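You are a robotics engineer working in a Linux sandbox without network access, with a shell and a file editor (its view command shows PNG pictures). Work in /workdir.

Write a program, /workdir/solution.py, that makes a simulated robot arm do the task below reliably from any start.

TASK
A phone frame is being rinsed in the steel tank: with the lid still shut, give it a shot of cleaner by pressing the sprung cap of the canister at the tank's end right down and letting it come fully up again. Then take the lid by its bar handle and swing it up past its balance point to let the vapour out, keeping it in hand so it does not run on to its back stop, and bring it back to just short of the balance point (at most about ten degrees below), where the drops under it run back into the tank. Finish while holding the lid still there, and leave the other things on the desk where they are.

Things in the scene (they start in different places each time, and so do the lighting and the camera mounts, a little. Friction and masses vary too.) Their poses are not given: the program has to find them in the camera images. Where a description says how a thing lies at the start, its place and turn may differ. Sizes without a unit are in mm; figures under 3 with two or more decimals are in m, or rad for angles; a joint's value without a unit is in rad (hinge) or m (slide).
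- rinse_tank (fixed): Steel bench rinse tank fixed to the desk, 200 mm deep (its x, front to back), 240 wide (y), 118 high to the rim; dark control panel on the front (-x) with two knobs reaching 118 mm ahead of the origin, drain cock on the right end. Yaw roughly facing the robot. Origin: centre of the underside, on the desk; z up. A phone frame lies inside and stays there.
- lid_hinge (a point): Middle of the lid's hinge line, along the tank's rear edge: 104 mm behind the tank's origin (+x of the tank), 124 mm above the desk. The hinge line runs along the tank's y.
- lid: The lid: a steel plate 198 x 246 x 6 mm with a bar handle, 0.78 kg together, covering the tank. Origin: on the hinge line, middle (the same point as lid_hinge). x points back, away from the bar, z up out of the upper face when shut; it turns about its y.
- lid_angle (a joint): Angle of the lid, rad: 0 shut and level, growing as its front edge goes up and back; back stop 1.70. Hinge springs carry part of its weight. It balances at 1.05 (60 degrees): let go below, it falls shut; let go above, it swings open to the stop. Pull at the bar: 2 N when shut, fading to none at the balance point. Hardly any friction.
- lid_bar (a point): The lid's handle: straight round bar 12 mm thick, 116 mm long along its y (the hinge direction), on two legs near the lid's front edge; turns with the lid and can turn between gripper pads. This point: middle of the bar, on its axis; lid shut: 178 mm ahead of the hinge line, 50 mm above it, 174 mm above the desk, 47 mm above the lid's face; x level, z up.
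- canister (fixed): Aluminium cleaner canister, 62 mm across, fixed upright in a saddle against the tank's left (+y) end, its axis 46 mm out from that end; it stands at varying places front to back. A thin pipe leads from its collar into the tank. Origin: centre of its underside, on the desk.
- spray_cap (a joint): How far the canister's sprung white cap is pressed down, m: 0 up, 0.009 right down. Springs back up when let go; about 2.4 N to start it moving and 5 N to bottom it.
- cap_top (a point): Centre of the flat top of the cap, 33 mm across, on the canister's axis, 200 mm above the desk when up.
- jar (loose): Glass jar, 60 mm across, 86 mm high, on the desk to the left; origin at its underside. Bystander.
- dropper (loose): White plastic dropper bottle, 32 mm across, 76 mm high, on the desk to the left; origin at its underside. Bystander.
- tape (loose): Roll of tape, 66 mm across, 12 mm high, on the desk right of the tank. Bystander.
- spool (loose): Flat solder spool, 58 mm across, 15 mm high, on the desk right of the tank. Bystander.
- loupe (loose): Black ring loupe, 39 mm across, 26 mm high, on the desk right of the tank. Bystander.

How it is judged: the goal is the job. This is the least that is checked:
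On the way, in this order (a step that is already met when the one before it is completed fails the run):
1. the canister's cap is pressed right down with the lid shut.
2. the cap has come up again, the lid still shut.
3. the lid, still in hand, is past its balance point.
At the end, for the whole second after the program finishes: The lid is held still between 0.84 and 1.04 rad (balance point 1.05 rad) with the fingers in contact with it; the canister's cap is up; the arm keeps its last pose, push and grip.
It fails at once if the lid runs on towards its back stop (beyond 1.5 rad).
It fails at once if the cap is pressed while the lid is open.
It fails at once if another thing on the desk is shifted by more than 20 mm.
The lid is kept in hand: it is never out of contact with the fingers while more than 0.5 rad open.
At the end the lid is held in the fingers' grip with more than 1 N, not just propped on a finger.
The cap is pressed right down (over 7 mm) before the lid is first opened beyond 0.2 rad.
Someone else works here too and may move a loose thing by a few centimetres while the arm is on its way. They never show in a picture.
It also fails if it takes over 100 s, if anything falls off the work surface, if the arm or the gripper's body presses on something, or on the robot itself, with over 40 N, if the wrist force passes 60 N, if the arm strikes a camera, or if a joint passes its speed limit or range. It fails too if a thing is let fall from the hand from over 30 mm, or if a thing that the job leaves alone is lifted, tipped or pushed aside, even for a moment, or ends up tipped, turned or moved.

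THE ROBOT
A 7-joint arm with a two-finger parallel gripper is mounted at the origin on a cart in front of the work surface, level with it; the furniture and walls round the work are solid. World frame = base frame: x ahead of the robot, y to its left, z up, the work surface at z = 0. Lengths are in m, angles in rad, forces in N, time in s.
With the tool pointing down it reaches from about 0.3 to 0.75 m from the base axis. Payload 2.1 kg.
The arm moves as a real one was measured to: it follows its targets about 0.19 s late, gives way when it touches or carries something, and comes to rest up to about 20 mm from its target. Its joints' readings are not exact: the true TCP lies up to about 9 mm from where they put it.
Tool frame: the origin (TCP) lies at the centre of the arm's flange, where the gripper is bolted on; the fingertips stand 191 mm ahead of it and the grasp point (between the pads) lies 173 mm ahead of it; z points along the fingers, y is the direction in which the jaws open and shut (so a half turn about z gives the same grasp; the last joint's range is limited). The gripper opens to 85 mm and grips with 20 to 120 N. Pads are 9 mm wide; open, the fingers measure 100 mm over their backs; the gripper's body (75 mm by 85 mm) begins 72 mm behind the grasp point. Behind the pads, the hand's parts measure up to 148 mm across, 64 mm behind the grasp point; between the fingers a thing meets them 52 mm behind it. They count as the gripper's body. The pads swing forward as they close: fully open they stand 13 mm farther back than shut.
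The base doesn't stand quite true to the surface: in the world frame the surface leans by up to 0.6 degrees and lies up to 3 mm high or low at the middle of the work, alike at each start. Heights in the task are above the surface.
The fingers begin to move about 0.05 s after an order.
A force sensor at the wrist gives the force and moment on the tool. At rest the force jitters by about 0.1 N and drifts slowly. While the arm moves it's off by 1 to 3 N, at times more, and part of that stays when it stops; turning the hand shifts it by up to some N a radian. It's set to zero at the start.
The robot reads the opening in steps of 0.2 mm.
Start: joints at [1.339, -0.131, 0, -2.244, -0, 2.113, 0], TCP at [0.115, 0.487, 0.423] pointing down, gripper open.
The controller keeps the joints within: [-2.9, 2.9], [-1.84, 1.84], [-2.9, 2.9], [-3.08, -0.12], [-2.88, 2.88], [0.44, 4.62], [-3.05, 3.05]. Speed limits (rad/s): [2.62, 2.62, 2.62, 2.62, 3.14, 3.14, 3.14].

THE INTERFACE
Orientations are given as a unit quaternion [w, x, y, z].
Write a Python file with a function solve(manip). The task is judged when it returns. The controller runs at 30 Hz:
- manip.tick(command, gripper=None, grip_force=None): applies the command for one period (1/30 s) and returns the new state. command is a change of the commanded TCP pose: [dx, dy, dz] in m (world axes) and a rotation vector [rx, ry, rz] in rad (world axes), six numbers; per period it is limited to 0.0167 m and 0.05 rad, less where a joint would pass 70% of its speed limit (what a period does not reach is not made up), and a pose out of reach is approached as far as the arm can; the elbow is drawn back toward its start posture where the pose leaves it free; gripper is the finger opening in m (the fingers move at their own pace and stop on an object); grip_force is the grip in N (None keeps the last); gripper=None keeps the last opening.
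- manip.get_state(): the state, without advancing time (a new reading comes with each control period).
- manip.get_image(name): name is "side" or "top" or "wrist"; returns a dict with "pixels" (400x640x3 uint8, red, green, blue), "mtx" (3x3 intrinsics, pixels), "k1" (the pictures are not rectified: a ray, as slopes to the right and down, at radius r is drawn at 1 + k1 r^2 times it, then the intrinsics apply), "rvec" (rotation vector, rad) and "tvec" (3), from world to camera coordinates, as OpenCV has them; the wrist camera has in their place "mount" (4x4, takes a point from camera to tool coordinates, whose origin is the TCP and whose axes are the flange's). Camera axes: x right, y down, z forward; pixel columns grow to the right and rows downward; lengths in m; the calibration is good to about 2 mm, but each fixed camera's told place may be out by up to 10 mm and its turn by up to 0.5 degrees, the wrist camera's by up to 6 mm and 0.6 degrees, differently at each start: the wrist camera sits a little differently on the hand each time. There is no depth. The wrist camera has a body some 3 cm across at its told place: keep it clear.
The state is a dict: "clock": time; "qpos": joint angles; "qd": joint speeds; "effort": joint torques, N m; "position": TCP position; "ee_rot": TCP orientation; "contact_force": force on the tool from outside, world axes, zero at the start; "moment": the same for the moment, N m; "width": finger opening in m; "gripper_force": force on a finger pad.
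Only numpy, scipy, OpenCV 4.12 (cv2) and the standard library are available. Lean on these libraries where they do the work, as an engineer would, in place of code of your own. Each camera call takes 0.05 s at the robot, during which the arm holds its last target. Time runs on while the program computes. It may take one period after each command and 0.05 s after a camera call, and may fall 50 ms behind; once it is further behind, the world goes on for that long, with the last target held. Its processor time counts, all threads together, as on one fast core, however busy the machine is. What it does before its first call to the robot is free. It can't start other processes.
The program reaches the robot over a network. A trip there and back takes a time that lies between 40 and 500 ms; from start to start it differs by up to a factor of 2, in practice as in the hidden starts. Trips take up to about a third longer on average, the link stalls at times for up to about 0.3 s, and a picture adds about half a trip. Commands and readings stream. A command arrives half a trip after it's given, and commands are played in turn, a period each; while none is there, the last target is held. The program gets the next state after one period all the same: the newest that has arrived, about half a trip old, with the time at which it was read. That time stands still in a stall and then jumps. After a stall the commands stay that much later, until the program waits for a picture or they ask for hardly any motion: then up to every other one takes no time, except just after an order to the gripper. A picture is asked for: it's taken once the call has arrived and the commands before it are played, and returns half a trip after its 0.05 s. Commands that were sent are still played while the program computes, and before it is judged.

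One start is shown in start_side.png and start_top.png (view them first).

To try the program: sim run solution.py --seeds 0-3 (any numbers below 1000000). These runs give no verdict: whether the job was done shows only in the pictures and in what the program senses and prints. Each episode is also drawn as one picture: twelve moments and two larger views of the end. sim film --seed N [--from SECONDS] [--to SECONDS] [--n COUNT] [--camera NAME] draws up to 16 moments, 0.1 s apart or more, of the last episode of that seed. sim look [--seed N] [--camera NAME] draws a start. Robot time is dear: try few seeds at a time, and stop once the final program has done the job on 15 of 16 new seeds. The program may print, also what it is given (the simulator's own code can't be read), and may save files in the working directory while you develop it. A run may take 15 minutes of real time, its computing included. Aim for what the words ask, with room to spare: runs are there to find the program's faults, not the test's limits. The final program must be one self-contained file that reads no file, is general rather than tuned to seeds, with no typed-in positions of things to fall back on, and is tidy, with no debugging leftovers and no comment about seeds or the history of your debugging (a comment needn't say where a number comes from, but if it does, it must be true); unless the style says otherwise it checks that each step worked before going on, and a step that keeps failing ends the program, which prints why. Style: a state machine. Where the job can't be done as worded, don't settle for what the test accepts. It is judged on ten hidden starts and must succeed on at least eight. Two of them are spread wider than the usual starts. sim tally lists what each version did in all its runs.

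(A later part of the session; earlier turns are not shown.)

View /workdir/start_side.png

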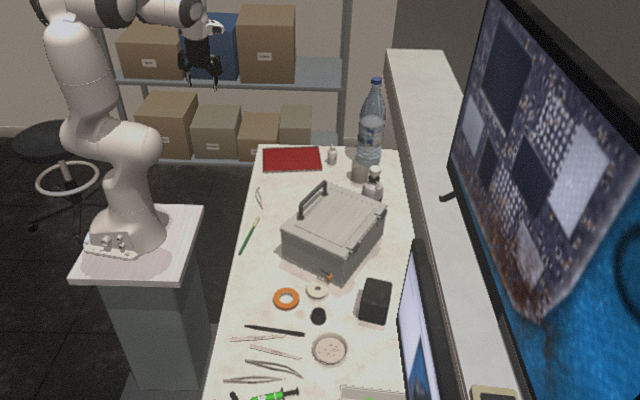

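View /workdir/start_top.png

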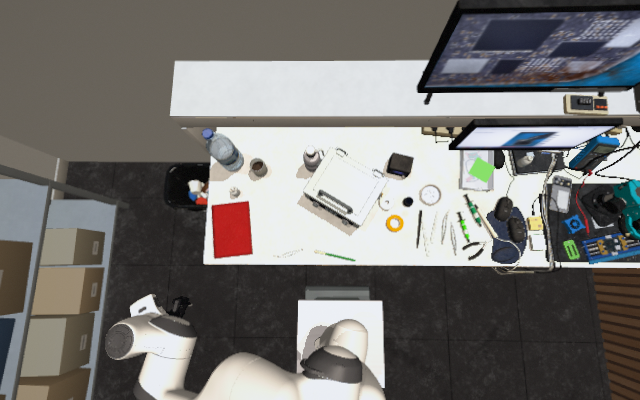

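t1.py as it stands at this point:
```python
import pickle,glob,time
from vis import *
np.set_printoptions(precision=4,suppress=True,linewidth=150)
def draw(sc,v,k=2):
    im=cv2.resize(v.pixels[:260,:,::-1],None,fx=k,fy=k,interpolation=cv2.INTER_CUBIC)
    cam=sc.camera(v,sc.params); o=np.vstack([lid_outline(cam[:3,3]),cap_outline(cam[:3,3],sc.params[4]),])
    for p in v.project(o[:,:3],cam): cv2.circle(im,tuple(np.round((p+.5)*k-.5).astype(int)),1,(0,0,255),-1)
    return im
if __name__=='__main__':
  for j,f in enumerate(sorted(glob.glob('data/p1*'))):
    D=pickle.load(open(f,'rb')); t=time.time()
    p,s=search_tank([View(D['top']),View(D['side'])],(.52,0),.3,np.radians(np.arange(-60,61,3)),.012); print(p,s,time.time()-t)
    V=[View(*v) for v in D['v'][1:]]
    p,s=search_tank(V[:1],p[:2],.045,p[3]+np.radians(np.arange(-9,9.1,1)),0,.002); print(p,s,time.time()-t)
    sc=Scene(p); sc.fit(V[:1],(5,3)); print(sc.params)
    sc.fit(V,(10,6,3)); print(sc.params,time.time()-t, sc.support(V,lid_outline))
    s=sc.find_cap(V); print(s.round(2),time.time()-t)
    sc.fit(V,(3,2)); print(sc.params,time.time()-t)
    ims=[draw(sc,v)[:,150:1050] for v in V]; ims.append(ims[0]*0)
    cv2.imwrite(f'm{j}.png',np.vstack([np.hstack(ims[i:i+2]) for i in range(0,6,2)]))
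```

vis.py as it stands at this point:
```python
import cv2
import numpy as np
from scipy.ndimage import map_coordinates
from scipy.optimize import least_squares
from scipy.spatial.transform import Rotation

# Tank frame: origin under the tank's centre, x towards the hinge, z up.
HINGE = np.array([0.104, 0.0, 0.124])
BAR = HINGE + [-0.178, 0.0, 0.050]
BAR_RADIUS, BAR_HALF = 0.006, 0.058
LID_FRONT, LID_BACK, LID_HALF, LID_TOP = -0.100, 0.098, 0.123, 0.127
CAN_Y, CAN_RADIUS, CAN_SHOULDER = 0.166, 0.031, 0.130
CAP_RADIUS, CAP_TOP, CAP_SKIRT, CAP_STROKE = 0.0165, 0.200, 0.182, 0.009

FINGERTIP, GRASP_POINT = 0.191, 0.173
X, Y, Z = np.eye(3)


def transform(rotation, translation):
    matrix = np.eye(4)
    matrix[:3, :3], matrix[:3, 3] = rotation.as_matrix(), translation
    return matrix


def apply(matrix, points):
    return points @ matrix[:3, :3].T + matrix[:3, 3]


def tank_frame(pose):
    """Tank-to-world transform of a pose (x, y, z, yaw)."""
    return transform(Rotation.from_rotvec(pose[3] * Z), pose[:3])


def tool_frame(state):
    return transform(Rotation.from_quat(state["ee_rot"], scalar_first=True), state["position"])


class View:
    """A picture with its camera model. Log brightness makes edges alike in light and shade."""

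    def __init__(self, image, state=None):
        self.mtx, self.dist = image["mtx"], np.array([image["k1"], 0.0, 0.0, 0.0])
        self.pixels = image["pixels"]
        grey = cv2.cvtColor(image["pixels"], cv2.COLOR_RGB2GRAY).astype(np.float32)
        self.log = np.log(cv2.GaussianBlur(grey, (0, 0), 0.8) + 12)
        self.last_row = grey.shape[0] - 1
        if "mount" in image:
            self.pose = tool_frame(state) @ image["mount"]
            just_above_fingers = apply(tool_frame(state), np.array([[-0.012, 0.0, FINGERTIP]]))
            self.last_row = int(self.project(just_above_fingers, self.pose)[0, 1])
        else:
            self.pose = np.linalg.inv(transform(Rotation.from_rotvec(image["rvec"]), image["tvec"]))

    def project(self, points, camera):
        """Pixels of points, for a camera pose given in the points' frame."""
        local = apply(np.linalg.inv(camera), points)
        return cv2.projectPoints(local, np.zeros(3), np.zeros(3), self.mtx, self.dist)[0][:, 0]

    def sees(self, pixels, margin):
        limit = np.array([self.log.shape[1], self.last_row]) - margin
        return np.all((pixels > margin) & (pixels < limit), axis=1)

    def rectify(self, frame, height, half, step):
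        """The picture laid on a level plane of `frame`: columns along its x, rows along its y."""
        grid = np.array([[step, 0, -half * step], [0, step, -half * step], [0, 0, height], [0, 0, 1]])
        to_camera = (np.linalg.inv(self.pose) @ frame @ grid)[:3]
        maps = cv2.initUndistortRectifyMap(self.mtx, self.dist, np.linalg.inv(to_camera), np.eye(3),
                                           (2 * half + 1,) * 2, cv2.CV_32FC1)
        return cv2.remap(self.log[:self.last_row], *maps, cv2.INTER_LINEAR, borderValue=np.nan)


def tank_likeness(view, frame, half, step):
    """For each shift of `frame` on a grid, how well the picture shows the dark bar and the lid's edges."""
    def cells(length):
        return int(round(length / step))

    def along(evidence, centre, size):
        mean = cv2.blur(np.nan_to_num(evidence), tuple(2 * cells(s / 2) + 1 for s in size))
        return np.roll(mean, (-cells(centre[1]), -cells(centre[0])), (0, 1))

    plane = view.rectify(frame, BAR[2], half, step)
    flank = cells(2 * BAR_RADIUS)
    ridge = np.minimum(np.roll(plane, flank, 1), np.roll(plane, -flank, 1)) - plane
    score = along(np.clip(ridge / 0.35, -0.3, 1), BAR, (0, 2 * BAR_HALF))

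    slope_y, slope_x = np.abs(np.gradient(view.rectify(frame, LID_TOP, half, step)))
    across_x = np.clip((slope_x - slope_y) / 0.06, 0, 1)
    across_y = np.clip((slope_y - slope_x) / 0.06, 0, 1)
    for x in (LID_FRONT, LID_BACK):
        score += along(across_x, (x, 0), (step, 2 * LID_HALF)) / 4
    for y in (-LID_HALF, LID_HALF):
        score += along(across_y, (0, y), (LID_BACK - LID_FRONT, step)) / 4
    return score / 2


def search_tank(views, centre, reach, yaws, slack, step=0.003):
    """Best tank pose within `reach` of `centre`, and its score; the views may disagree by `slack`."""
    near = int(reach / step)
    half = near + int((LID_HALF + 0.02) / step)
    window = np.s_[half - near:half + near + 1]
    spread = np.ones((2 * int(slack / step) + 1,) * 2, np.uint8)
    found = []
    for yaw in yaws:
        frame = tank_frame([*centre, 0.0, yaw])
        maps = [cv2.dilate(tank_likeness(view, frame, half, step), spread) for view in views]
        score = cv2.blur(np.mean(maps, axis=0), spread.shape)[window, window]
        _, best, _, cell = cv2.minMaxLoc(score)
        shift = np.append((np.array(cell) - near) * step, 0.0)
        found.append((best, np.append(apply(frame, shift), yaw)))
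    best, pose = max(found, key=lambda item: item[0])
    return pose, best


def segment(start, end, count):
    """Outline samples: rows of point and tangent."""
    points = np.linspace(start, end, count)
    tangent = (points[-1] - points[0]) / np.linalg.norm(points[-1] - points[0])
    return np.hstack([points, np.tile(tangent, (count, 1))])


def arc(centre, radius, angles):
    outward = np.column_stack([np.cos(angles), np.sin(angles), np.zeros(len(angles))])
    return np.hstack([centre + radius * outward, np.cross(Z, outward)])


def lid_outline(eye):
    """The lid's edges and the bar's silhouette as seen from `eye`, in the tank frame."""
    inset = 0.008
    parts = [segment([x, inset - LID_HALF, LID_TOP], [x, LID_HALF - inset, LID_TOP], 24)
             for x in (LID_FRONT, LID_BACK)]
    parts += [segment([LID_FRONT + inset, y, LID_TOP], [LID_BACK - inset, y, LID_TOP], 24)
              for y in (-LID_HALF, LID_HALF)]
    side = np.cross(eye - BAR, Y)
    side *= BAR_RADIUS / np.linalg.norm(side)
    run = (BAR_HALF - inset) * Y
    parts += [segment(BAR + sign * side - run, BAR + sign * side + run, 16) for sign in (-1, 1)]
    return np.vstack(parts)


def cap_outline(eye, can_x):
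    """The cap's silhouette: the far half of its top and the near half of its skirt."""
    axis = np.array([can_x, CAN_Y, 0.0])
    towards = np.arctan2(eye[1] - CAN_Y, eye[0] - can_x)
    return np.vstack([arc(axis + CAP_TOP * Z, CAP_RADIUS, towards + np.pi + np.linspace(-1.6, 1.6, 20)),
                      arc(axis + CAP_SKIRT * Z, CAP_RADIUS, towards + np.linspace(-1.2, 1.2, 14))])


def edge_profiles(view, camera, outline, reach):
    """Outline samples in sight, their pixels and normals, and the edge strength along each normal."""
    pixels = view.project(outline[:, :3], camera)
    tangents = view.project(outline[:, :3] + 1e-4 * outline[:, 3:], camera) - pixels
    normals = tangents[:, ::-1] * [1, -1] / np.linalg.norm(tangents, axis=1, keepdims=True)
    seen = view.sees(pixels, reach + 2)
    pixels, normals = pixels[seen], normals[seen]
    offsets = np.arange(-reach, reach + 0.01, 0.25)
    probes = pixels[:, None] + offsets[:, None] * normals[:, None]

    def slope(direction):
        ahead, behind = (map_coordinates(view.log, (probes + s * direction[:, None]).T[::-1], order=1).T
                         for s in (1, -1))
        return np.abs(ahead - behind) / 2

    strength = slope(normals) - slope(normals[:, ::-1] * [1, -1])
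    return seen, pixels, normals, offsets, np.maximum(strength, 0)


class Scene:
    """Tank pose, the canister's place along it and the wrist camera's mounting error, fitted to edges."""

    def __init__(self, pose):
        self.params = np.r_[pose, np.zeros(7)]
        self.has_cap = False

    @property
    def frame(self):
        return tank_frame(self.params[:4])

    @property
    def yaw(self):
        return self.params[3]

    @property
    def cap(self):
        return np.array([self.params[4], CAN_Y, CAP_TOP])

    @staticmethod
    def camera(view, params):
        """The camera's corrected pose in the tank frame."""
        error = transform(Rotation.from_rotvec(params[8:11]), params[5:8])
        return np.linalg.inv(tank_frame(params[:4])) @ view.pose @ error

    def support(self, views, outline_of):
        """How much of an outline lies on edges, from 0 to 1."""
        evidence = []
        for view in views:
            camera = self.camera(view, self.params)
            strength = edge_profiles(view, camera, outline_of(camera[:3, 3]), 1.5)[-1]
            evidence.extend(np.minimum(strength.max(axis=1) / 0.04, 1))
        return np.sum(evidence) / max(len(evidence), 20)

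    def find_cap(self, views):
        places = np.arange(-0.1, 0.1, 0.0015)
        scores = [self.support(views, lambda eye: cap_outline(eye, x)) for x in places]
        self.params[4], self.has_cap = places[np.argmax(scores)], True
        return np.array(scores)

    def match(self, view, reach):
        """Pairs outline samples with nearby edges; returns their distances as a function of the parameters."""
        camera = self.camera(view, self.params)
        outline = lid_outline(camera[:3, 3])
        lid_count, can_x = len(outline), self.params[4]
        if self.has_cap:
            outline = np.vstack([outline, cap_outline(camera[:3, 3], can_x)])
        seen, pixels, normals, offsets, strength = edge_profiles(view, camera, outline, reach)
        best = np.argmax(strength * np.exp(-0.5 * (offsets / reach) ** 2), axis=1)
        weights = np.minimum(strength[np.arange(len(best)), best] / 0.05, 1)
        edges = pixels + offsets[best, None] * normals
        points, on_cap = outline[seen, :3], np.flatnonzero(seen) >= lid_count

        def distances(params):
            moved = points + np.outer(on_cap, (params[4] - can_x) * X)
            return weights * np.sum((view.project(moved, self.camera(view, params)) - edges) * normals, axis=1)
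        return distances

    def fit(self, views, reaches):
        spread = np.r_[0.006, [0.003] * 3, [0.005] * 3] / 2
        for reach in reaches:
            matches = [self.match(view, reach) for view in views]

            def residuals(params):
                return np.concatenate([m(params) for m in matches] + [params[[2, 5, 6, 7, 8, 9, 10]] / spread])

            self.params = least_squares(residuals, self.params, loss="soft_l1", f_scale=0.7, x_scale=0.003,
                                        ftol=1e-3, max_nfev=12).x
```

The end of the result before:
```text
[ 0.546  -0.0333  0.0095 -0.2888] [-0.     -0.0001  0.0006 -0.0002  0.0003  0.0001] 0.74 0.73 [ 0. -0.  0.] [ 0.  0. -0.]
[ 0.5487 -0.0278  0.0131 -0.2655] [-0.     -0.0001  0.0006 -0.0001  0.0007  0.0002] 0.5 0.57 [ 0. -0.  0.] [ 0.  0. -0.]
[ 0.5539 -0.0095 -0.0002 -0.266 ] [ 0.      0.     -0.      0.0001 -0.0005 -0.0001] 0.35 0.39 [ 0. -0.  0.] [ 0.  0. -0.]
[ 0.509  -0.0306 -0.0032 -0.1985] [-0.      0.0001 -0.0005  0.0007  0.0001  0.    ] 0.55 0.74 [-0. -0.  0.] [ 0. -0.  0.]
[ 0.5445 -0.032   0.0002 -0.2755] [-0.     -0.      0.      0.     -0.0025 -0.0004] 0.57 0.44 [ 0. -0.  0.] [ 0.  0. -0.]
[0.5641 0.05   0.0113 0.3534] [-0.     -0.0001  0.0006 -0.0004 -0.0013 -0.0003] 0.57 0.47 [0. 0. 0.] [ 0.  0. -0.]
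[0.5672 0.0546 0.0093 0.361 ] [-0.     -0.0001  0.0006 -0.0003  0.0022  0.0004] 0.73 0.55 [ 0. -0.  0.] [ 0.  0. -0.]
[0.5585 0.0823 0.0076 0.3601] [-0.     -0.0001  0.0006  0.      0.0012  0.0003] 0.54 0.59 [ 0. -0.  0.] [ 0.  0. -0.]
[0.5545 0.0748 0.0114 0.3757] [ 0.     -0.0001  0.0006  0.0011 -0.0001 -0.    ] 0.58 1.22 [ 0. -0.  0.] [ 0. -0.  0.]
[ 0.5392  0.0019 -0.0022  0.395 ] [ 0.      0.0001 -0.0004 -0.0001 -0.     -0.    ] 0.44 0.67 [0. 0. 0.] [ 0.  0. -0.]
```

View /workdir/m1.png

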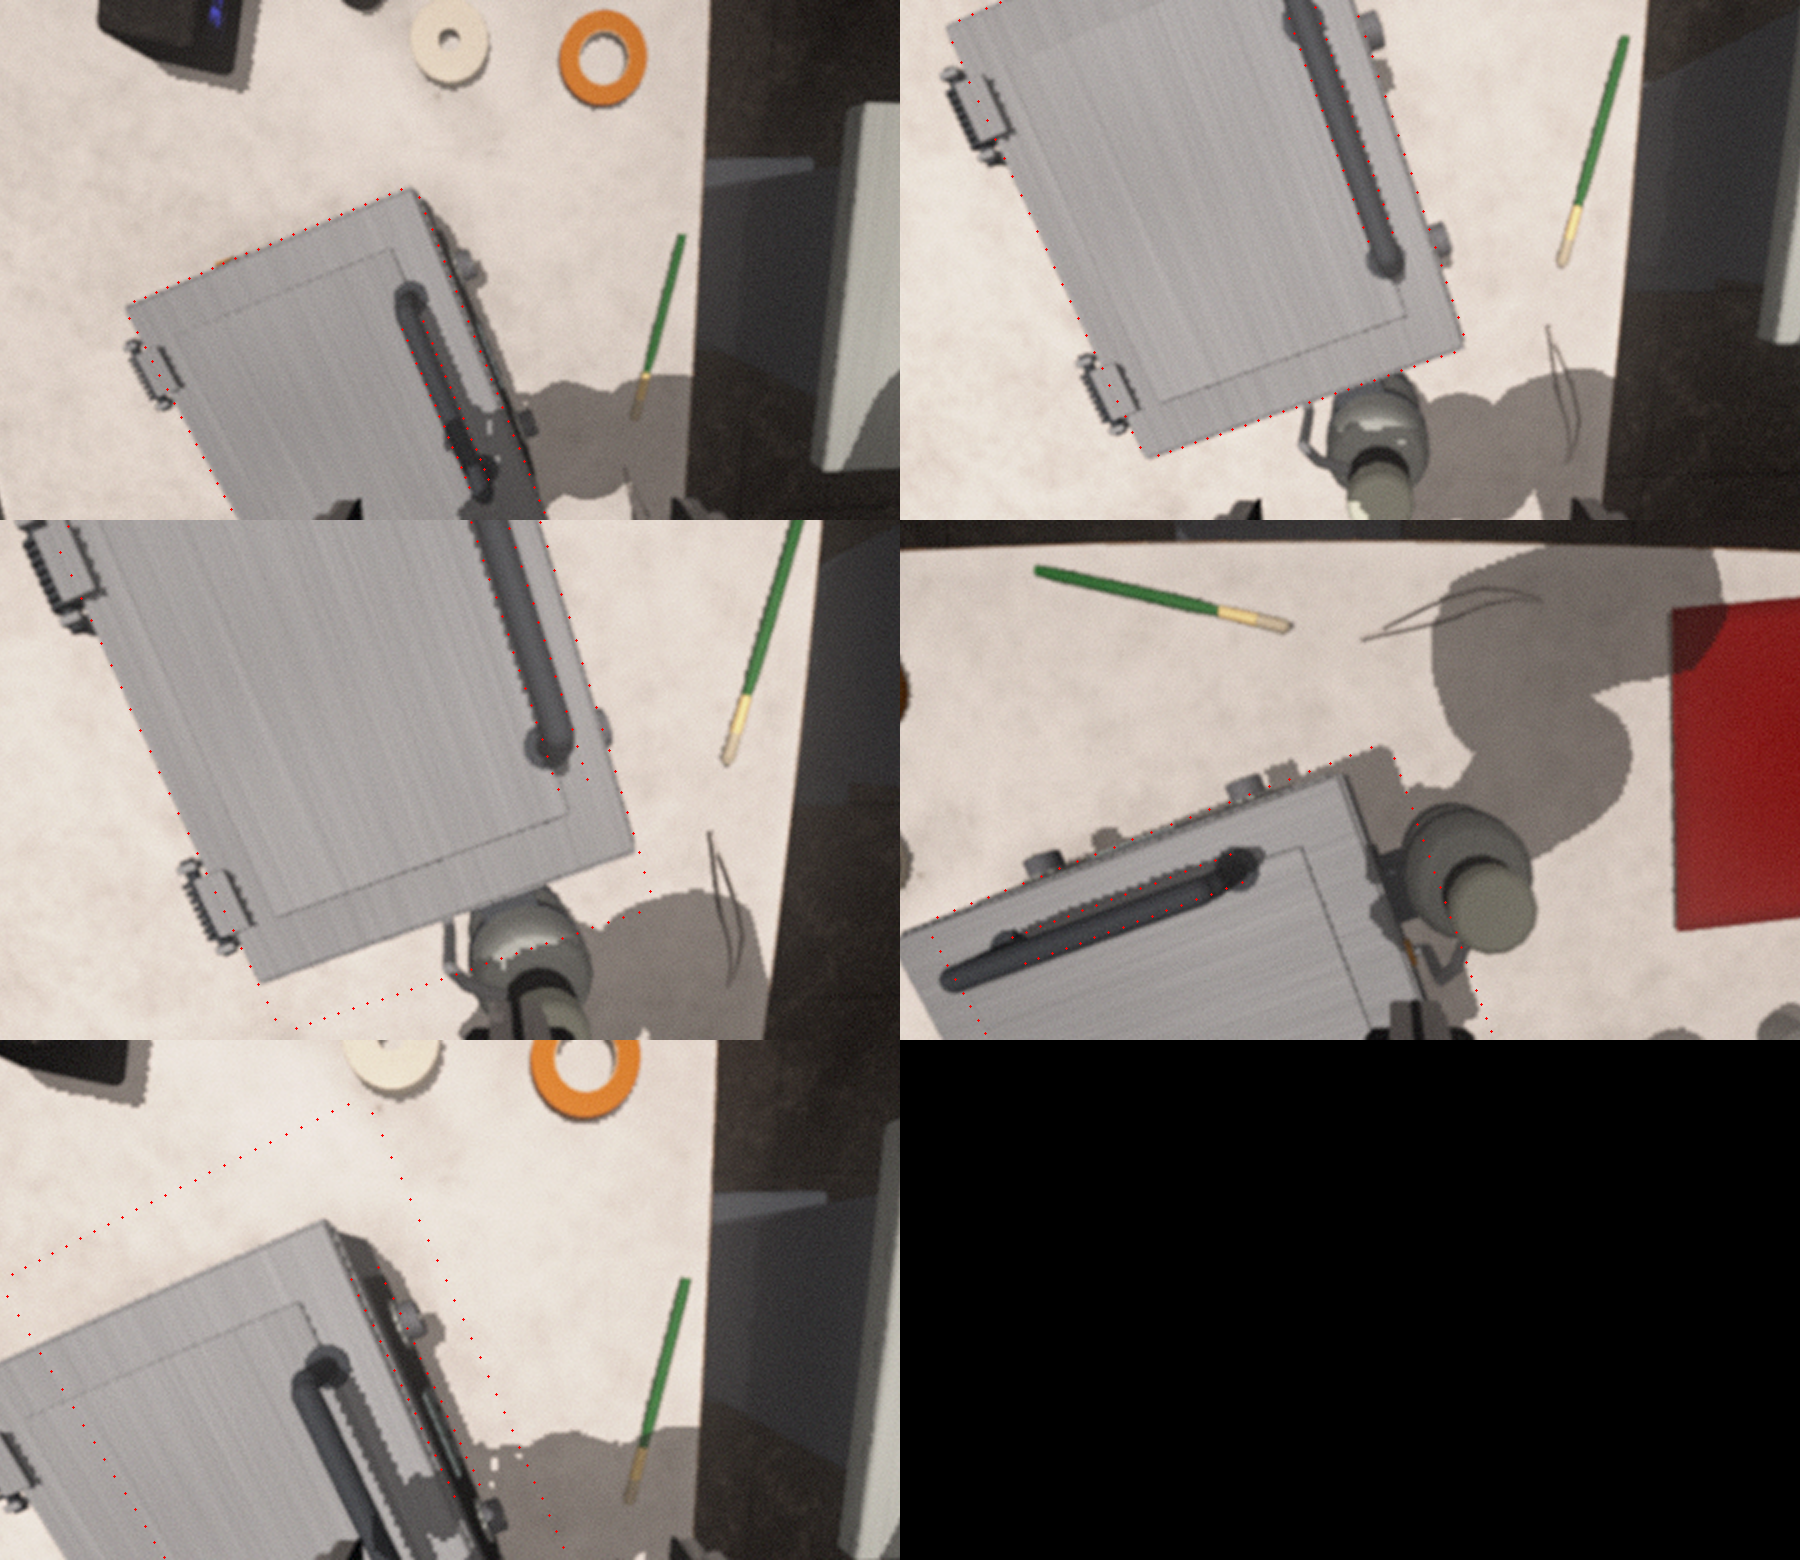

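```bash
cd /workdir; (cat vis.py; sed -n '1,/def shot/p' probe1.py; cat <<'E'
        im=m.get_image('wrist'); s=tick(*c); D['v'].append((im,s))
    for n in('top','side'): D[n]=m.get_image(n)
    p,sc=search_tank([View(D['top']),View(D['side'])],(.52,0),.3,np.radians(np.arange(-60,61,3)),.012); print(p,sc)
    F=tank_frame(p)
    def look(x,y,z,turn,T=1.5,g=None):
        r=down(p[3]+turn); move(apply(F,np.array([x,y,z]))+r.apply([.073,-.01,0]),r,T,g,w=.8); shot()
    move([.3,.3,.55],down(1.2),1.5,w=0)
    look(-.02,0,.55,0,2.5)
    look(-.02,0,.55,np.pi/2,2)
    look(-.04,0.08,.5,np.pi/2,1.2)
    look(0,0.15,.5,np.pi/2,1.2,0)
    look(0,0.15,.45,np.pi/2,1)
    look(0,0.15,.48,0,2)
    D['log']=log
    pickle.dump(D,open(f'data/p2_{int(time.time()*1000)}.pkl','wb'))
E
) > probe2.py; sim run probe2.py --seeds 2-4;  python3 -c "
import cv2,numpy as np,pickle,glob
o=[]
for j,f in enumerate(sorted(glob.glob('data/p2*'))):
  D=pickle.load(open(f,'rb'));o.append(np.vstack([v[0]['pixels'][:280,:,::-1] for v in D['v']]))
cv2.imwrite(f'm.png',np.hstack(o))
"
```

View /workdir/m.png

```text
seed 2: ran (24.62 s, 0.3 s of it while the program computed)
  peaks (forces smoothed over 0.04 s; joint_speed as a share of its limit): {'wrist_N': 1.19, 'joint_speed': 0.33}
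  printed:
    [ 0.52029743  0.0735453   0.         -0.20943951] 0.7676580548286438
    6.3583 [-0.0031 -0.0023 -0.0058] [-0.009 -0.019  0.026] [-2.1 -0.9 -0.3] [ 0.41  0.03 -0.29 -1.74 -0.    1.79  0.3 ]
    10.0333 [ 0.0082  0.0009 -0.0038] [ 0.003  0.005 -0.026] [-0.  -0.1  0.2] [ 0.35 -0.08 -0.06 -1.87 -0.    1.78 -1.05]
    12.9167 [ 0.0006 -0.003  -0.0017] [-0.007  0.014  0.021] [-0.3 -0.   0.2] [ 0.4  -0.02  0.03 -1.91 -0.    1.88 -0.95]
    15.7667 [-0.0022 -0.0046 -0.006 ] [ 0.01 -0.01  0.02] [0.1 0.3 0.2] [ 0.46  0.2   0.03 -1.65 -0.    1.86 -0.9 ]
    18.3583 [ 0.0014 -0.0013 -0.0013] [-0.002  0.016  0.021] [ 0.  -0.1  0.1] [ 0.46  0.24  0.02 -1.7  -0.    1.93 -0.9 ]
    21.95 [-0.0041 -0.0008 -0.0041] [-0.011 -0.021  0.028] [-2.  -1.1 -0.1] [ 0.46  0.31 -0.15 -1.54  0.03  1.87  0.49]
seed 3: ran (22.91 s, 0.17 s of it while the program computed)
  peaks (forces smoothed over 0.04 s; joint_speed as a share of its limit): {'wrist_N': 1.18, 'joint_speed': 0.34}
  printed:
    [0.49575264 0.05520929 0.         0.31415927] 0.8206804394721985
    5.9417 [-0.0032 -0.002  -0.0054] [-0.003 -0.016  0.025] [ 0.4 -1.  -0.4] [ 0.45 -0.06 -0.3  -1.85 -0.02  1.81 -0.18]
    9.4417 [ 0.0077  0.0022 -0.0038] [ 0.017  0.006 -0.023] [-0.7  0.1 -0.2] [ 0.41 -0.3  -0.14 -2.09 -0.02  1.8  -1.58]
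    12.1167 [ 0.0068 -0.001  -0.0032] [-0.011  0.026  0.022] [-0.5  0.3 -0. ] [ 0.41 -0.34  0.01 -2.25  0.    1.89 -1.49]
    14.7583 [-0.003  -0.0062 -0.0047] [-0.006  0.01   0.02 ] [-1.   0.3 -0.3] [ 0.49 -0.22  0.06 -2.14  0.01  1.91 -1.36]
    17.2167 [ 0.001  -0.0017 -0.0007] [-0.005  0.019  0.02 ] [-0.6  0.4  0.1] [ 0.52 -0.17  0.04 -2.21  0.01  2.02 -1.35]
    20.625 [-0.0047  0.0001 -0.0047] [ 0.02  -0.013  0.023] [ 0.3 -1.3 -0.6] [ 0.44  0.   -0.02 -1.95  0.01  1.98  0.08]
seed 4: ran (24.64 s, 0.19 s of it while the program computed)
  peaks (forces smoothed over 0.04 s; joint_speed as a share of its limit): {'wrist_N': 1.33, 'joint_speed': 0.33}
  printed:
    [ 0.54432107 -0.01903906  0.         -0.15707963] 0.7437328100204468
    6.2667 [-0.0059 -0.0017 -0.006 ] [-0.009 -0.018  0.032] [ 0.7  3.8 -0.2] [ 0.33  0.09 -0.38 -1.67  0.03  1.78  0.07]
    10.0667 [ 0.0072  0.0006 -0.0033] [ 0.021  0.018 -0.028] [ 0.1 -0.4 -0.3] [ 0.19 -0.08 -0.08 -1.86  0.02  1.77 -1.28]
    12.9 [ 0.0004 -0.0027 -0.0007] [0.01  0.02  0.019] [ 0.3 -0.3  0.3] [ 0.23 -0.07  0.02 -1.97  0.02  1.88 -1.18]
    15.7083 [-0.0033 -0.0039 -0.0063] [ 0.023 -0.006  0.017] [ 0.2 -0.5 -0. ] [ 0.3   0.12  0.04 -1.76  0.02  1.89 -1.1 ]
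    18.3917 [ 0.0009 -0.0013 -0.0014] [0.014 0.022 0.017] [ 0.4 -0.5  0.1] [ 0.31  0.16  0.03 -1.81  0.02  1.96 -1.1 ]
    22.025 [-0.0042 -0.     -0.0043] [-0.012 -0.02   0.027] [0.7 4.9 0.1] [ 0.31  0.29 -0.13 -1.58  0.02  1.88  0.31]
seed 2 drawn, picture: /workdir/pics/film_6_2.png
seed 3 drawn, picture: /workdir/pics/film_6_3.png
seed 4 drawn, picture: /workdir/pics/film_6_4.png
3 run
```

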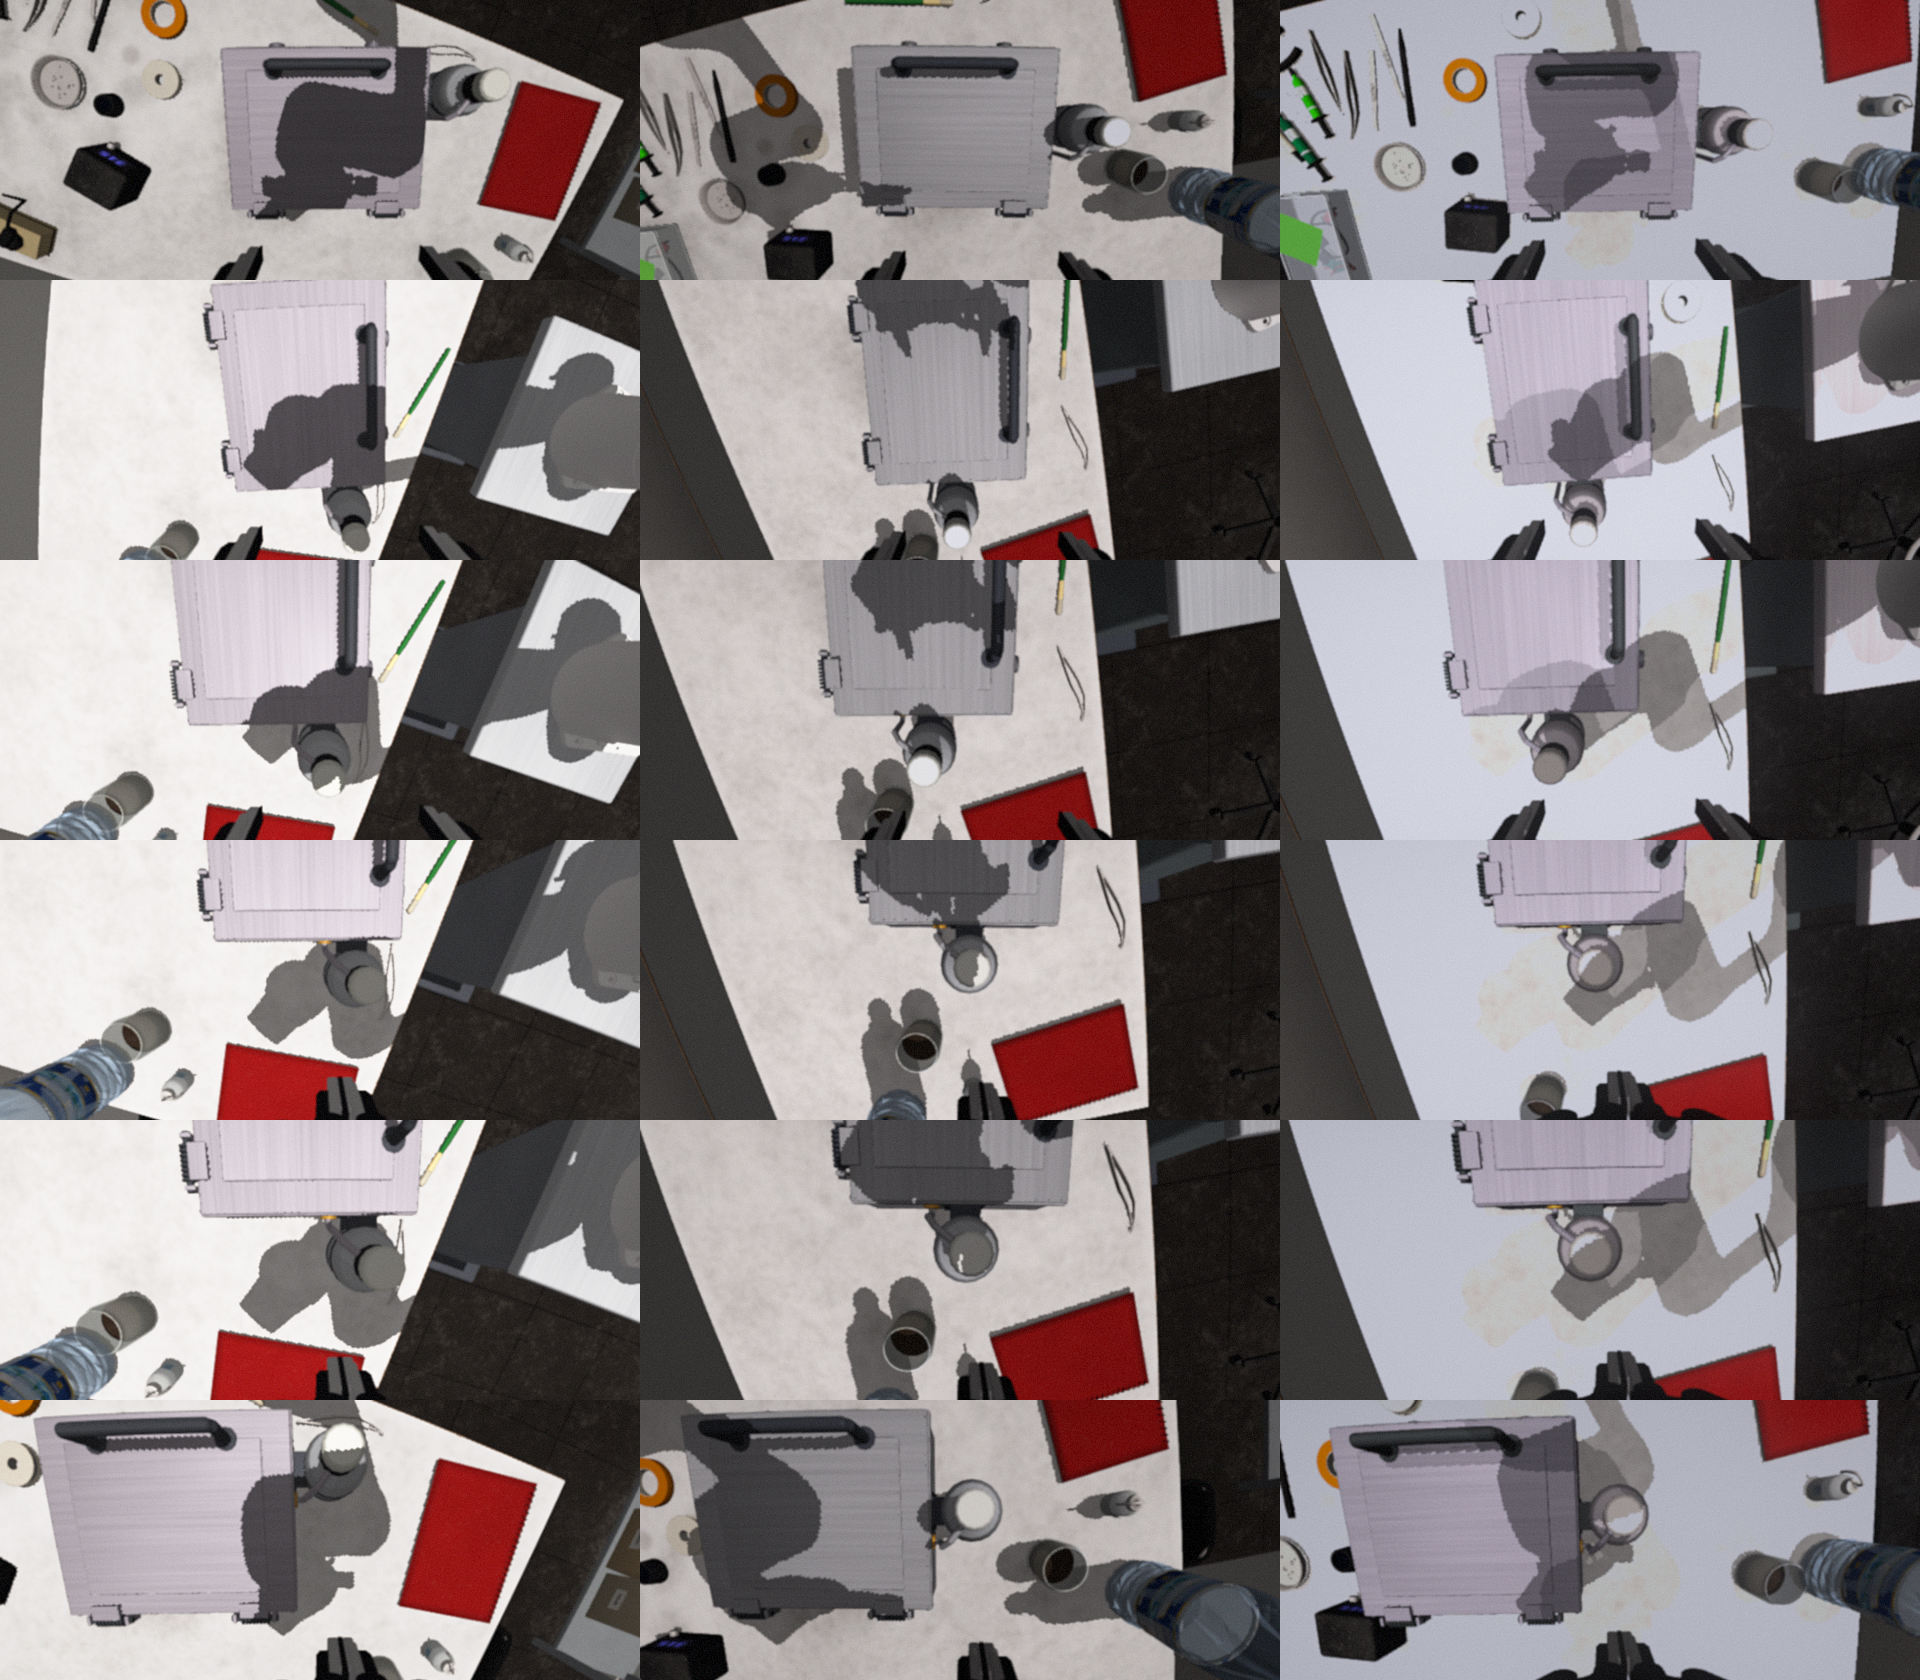

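```bash
cd /workdir; cat > t3.py <<'E'
import pickle,glob
import vis
from t1 import *
# per-view 6-dof fit with shared free geometry
def prof(view,cam,o,reach):
    return edge_profiles(view,cam,o,reach)
names=['LID_FRONT','LID_BACK','LID_HALF','BAR_RADIUS','CAP_RADIUS','CAP_SKIRT','CAN_Y']
g0=np.array([getattr(vis,n) for n in names])
def outline(eye,cx,g):
    for n,v in zip(names,g): setattr(vis,n,v)
    return np.vstack([vis.lid_outline(eye),vis.cap_outline(eye,cx)])
for j,f in enumerate(sorted(glob.glob('data/p2*'))):
    outline(np.ones(3),0,g0)
    D=pickle.load(open(f,'rb')); 
    p0,s=search_tank([View(D['top']),View(D['side'])],(.52,0),.3,np.radians(np.arange(-60,61,3)),.012)
    V=[View(*v) for v in D['v']]
    for v in V:
        v.log=np.sqrt(np.exp(v.log))/5; v.last_row+=8
    p,s=search_tank(V[:1],p0[:2],.045,p0[3]+np.radians(np.arange(-9,9.1,1)),0,.002)
    sc=Scene(p); sc.fit(V[:1],(5,3,2)); print('v0',sc.params[:4]); sc.find_cap(V[:1]); sc.fit(V[:1],(3,2)); sc.fit(V[:3],(12,8,5,3,2)); print(sc.params)
    n=len(V); x=np.r_[sc.params[4],g0,np.zeros(6*n)]
    C0=[sc.camera(v,sc.params) for v in V]
    cam=lambda i,x: C0[i]@transform(Rotation.from_rotvec(x[8+6*i+3:8+6*i+6]),x[8+6*i:8+6*i+3])
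    for reach in (8,5,3,2,2,2):
        M=[]
        for i,v in enumerate(V):
            c=cam(i,x); seen,px,nm,off,st=prof(v,c,outline(c[:3,3],x[0],x[1:8]),reach)
            b=np.argmax(st*np.exp(-.5*(off/reach)**2),1); M.append((seen,px+off[b,None]*nm,nm,np.minimum(st.max(1)/.05,1),c[:3,3]))
        def res(x):
            r=[w*np.sum((V[i].project(outline(eye,x[0],x[1:8])[seen,:3],cam(i,x))-e)*nm,1) for i,(seen,e,nm,w,eye) in enumerate(M)]
            return np.concatenate(r+[x[8:]/.003,(x[1:8]-g0)/.003])
        o=least_squares(res,x,loss='soft_l1',f_scale=.5,x_scale=.003,max_nfev=15); x=o.x
    print(dict(zip(names,x[1:8].round(4))),np.median(abs(o.fun)))
    ims=[]
    for i,v in enumerate(V):
        T=v.pose@np.linalg.inv(cam(i,x)); print(apply(T,np.array([x[0],.166,.2])),apply(T,BAR),Rotation.from_matrix(T[:3,:3]).as_rotvec())
        im=cv2.resize(v.pixels[:260,:,::-1],None,fx=2,fy=2,interpolation=cv2.INTER_CUBIC);c=cam(i,x)
        for p in v.project(outline(c[:3,3],x[0],x[1:8])[:,:3],c): cv2.circle(im,tuple(np.round((p+.5)*2-.5).astype(int)),1,(0,0,255),-1)
        ims.append(im[:,200:1100])
    cv2.imwrite(f'm{j}.png',np.vstack([np.hstack(ims[i:i+2]) for i in range(0,6,2)]))
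E
python3 t3.py
```

View /workdir/m1.png

```text
v0 [0.5001 0.0571 0.0078 0.3372]
[ 0.4987  0.0589  0.0076  0.3104 -0.0532 -0.0009 -0.004   0.0007 -0.0054  0.0007  0.031 ]
{'LID_FRONT': np.float64(-0.1027), 'LID_BACK': np.float64(0.0956), 'LID_HALF': np.float64(0.1242), 'BAR_RADIUS': np.float64(0.0091), 'CAP_RADIUS': np.float64(0.0156), 'CAP_SKIRT': np.float64(0.1832), 'CAN_Y': np.float64(0.1649)} 0.263310638497704
[0.3959 0.1979 0.2048] [0.4334 0.0348 0.1805] [-0.0104  0.0033  0.3378]
[0.3956 0.1976 0.2073] [0.4342 0.0349 0.1822] [-0.0048 -0.0107  0.3425]
[0.3958 0.2019 0.208 ] [0.4343 0.0393 0.1827] [-0.0037 -0.0088  0.3428]
[0.3969 0.2038 0.2104] [0.4368 0.0416 0.1849] [-0.0021 -0.0122  0.3504]
[0.3969 0.2045 0.2097] [0.437  0.0423 0.1838] [ 0.0005 -0.0124  0.3516]
[0.3966 0.2024 0.2071] [0.4353 0.0397 0.1825] [-0.0072 -0.0144  0.3428]
v0 [ 0.5237  0.0619  0.004  -0.1969]
[ 0.5186  0.0618  0.0024 -0.214  -0.0069 -0.0036 -0.0081  0.0003 -0.0052  0.0031  0.0186]
{'LID_FRONT': np.float64(-0.0993), 'LID_BACK': np.float64(0.0993), 'LID_HALF': np.float64(0.1231), 'BAR_RADIUS': np.float64(0.0057), 'CAP_RADIUS': np.float64(0.0173), 'CAP_SKIRT': np.float64(0.1923), 'CAN_Y': np.float64(0.1632)} 0.32524743144841695
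[0.5495 0.2266 0.2027] [0.4517 0.0768 0.1781] [-0.006   0.0062 -0.1991]
[0.5428 0.2318 0.2038] [0.4459 0.0817 0.1782] [-0.006  -0.0062 -0.1961]
[0.544  0.2338 0.2042] [0.4473 0.0834 0.1786] [-0.0059 -0.0061 -0.1939]
[0.545  0.237  0.2052] [0.4487 0.0865 0.1794] [-0.006  -0.0094 -0.1921]
[0.5451 0.2368 0.204 ] [0.4487 0.0869 0.1756] [ 0.0105 -0.0098 -0.1938]
[0.5517 0.2341 0.207 ] [0.455  0.0838 0.1813] [-0.0092 -0.0136 -0.1953]
v0 [ 0.5538 -0.0253  0.002  -0.1191]
[ 0.5555 -0.0239  0.0023 -0.143  -0.007  -0.001  -0.0006  0.0004 -0.0005  0.0007  0.027 ]
{'LID_FRONT': np.float64(-0.0993), 'LID_BACK': np.float64(0.0992), 'LID_HALF': np.float64(0.1238), 'BAR_RADIUS': np.float64(0.0058), 'CAP_RADIUS': np.float64(0.0168), 'CAP_SKIRT': np.float64(0.2014), 'CAN_Y': np.float64(0.1655)} 0.29085148587953646
[0.5687 0.141  0.1992] [ 0.4816 -0.016   0.1746] [-0.0083  0.0002 -0.1177]
[0.5703 0.141  0.2025] [ 0.4835 -0.0159  0.1762] [-0.0013 -0.0073 -0.117 ]
[0.572  0.1433 0.2018] [ 0.4856 -0.0139  0.1754] [-0.0007 -0.0075 -0.1145]
[0.5763 0.1458 0.2125] [ 0.4897 -0.0111  0.1857] [ 0.0004 -0.0104 -0.1166]
[0.5754 0.1461 0.2062] [ 0.4886 -0.0108  0.1796] [-0.0002 -0.0082 -0.1174]
[0.5733 0.1456 0.2021] [ 0.486  -0.0112  0.1769] [-0.0083 -0.0064 -0.1202]
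```

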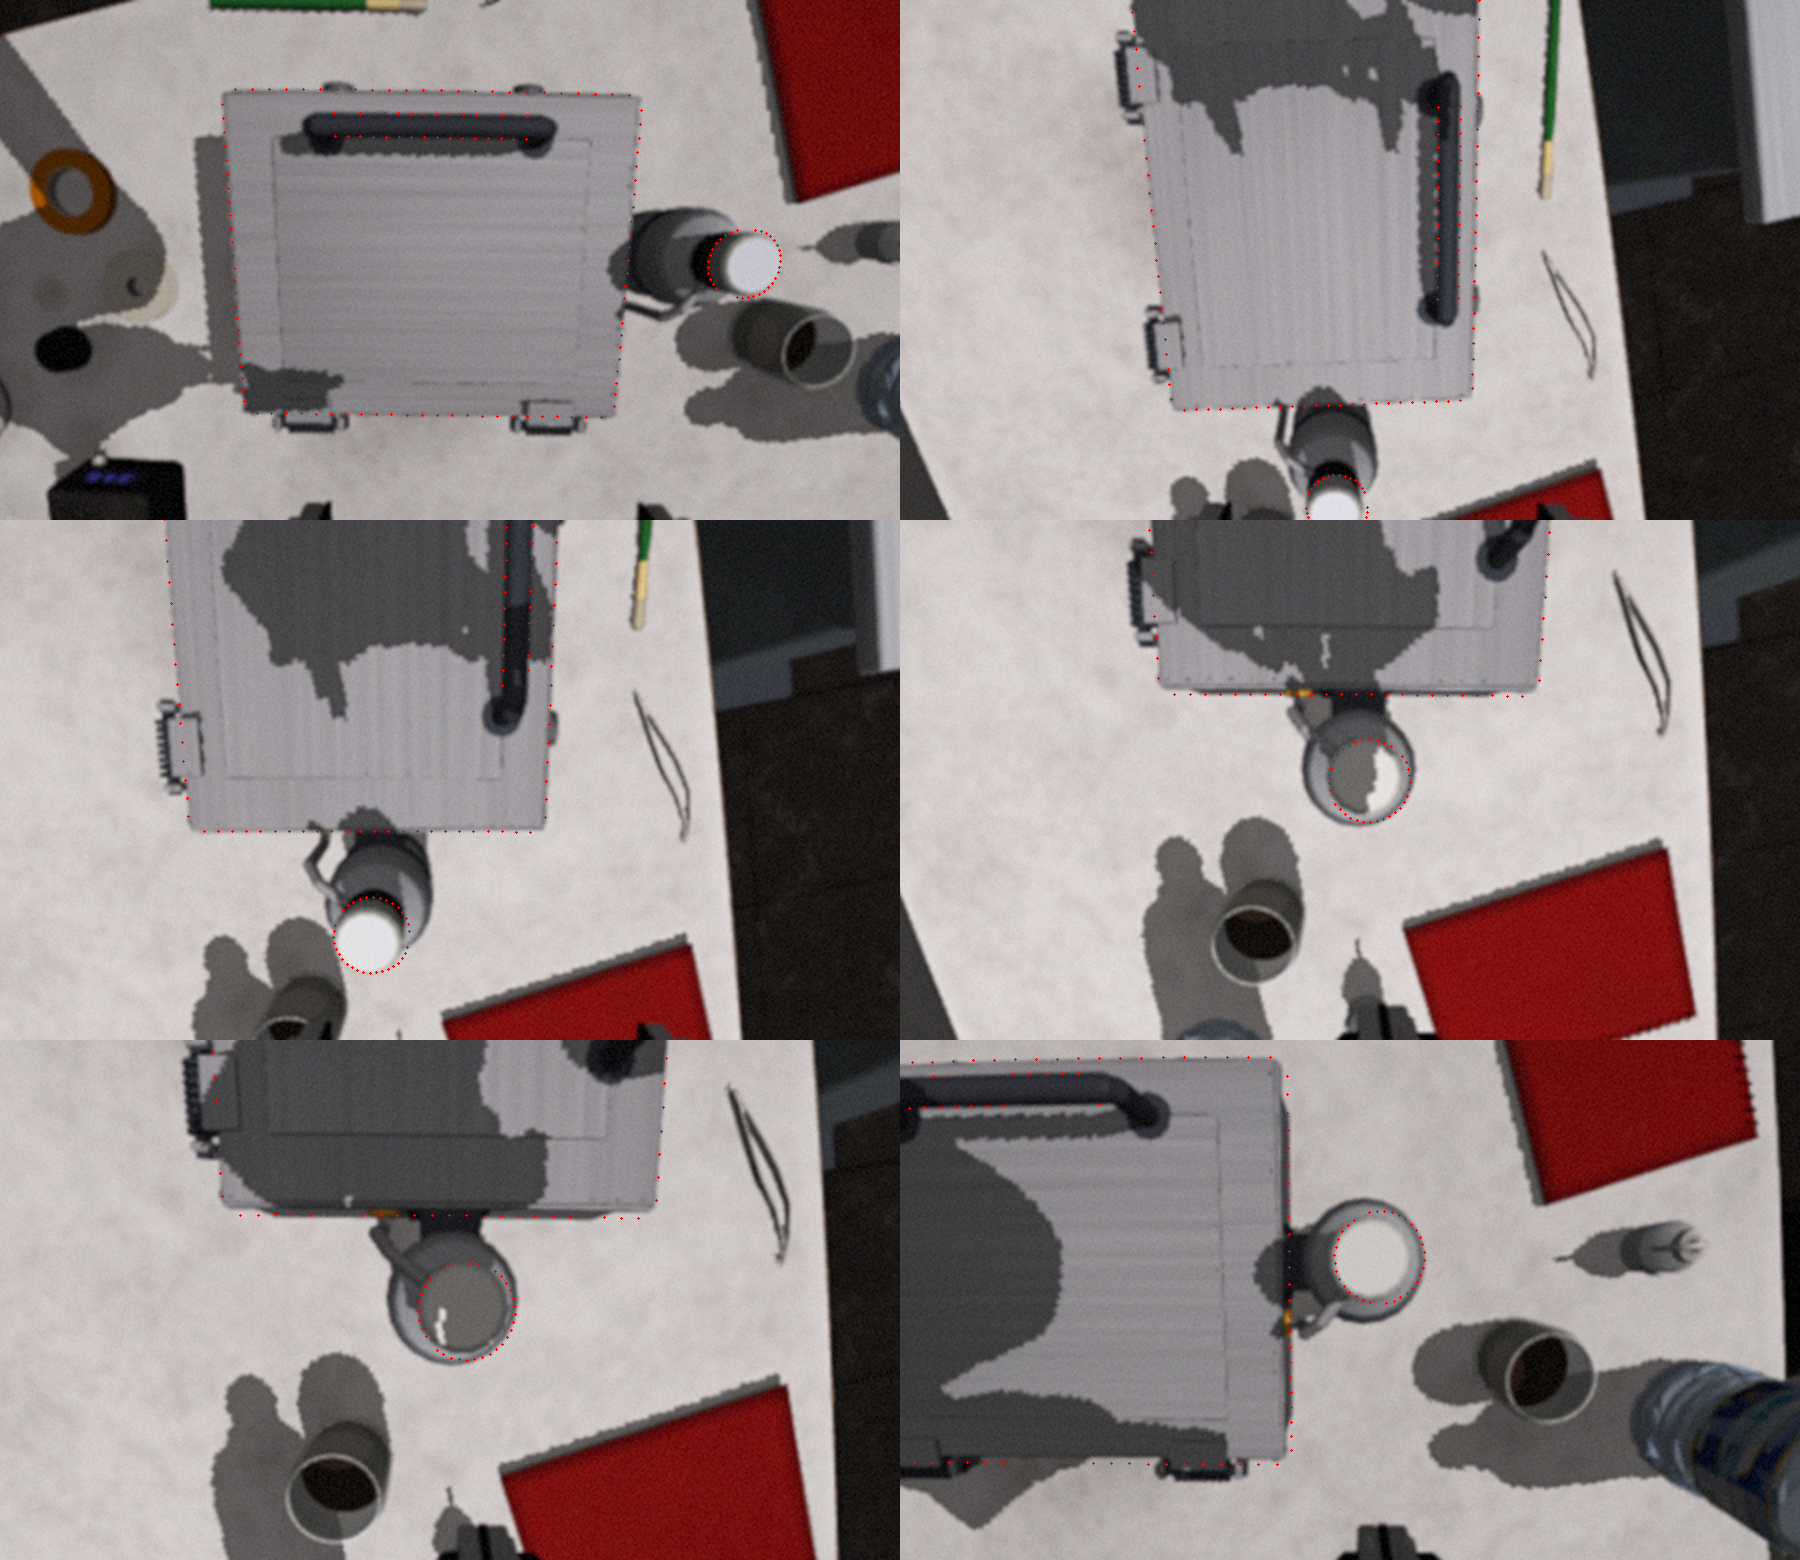

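```bash
cd /workdir; cat > t4.py <<'E'
from t1 import *
ims=[]
for f in sorted(glob.glob('data/p[12]*')):
    D=pickle.load(open(f,'rb')); col=[]
    for im,st in D['v']:
        if st['width']<.005 and len(col)<2:
            v=View(im,st); k=5
            c=cv2.resize(v.pixels[220:300,300:375,::-1],None,fx=k,fy=k,interpolation=cv2.INTER_CUBIC)
            c=(255*(c/255.)**.6).astype(np.uint8)
            P=np.array([[-.0045,y,z] for y in(-.007,0,.007) for z in(.191,.18,.17,.16)])
            px=v.project(P,im['mount'])
            for p in px: cv2.circle(c,tuple(np.round((p-[300,220]+.5)*k-.5).astype(int)),2,(0,0,255),-1)
            col.append(c)
    print(st['width'],px[4]); ims.append(np.vstack(col))
cv2.imwrite('m.png',np.hstack(ims))
E
python3 t4.py
```

View /workdir/m.png

```text
0.085013 [337.0969 234.5019]
0.085013 [337.0948 234.5049]
0.0 [337.0947 234.5071]
0.0 [337.0898 234.5194]
0.0 [337.0957 234.5013]
```

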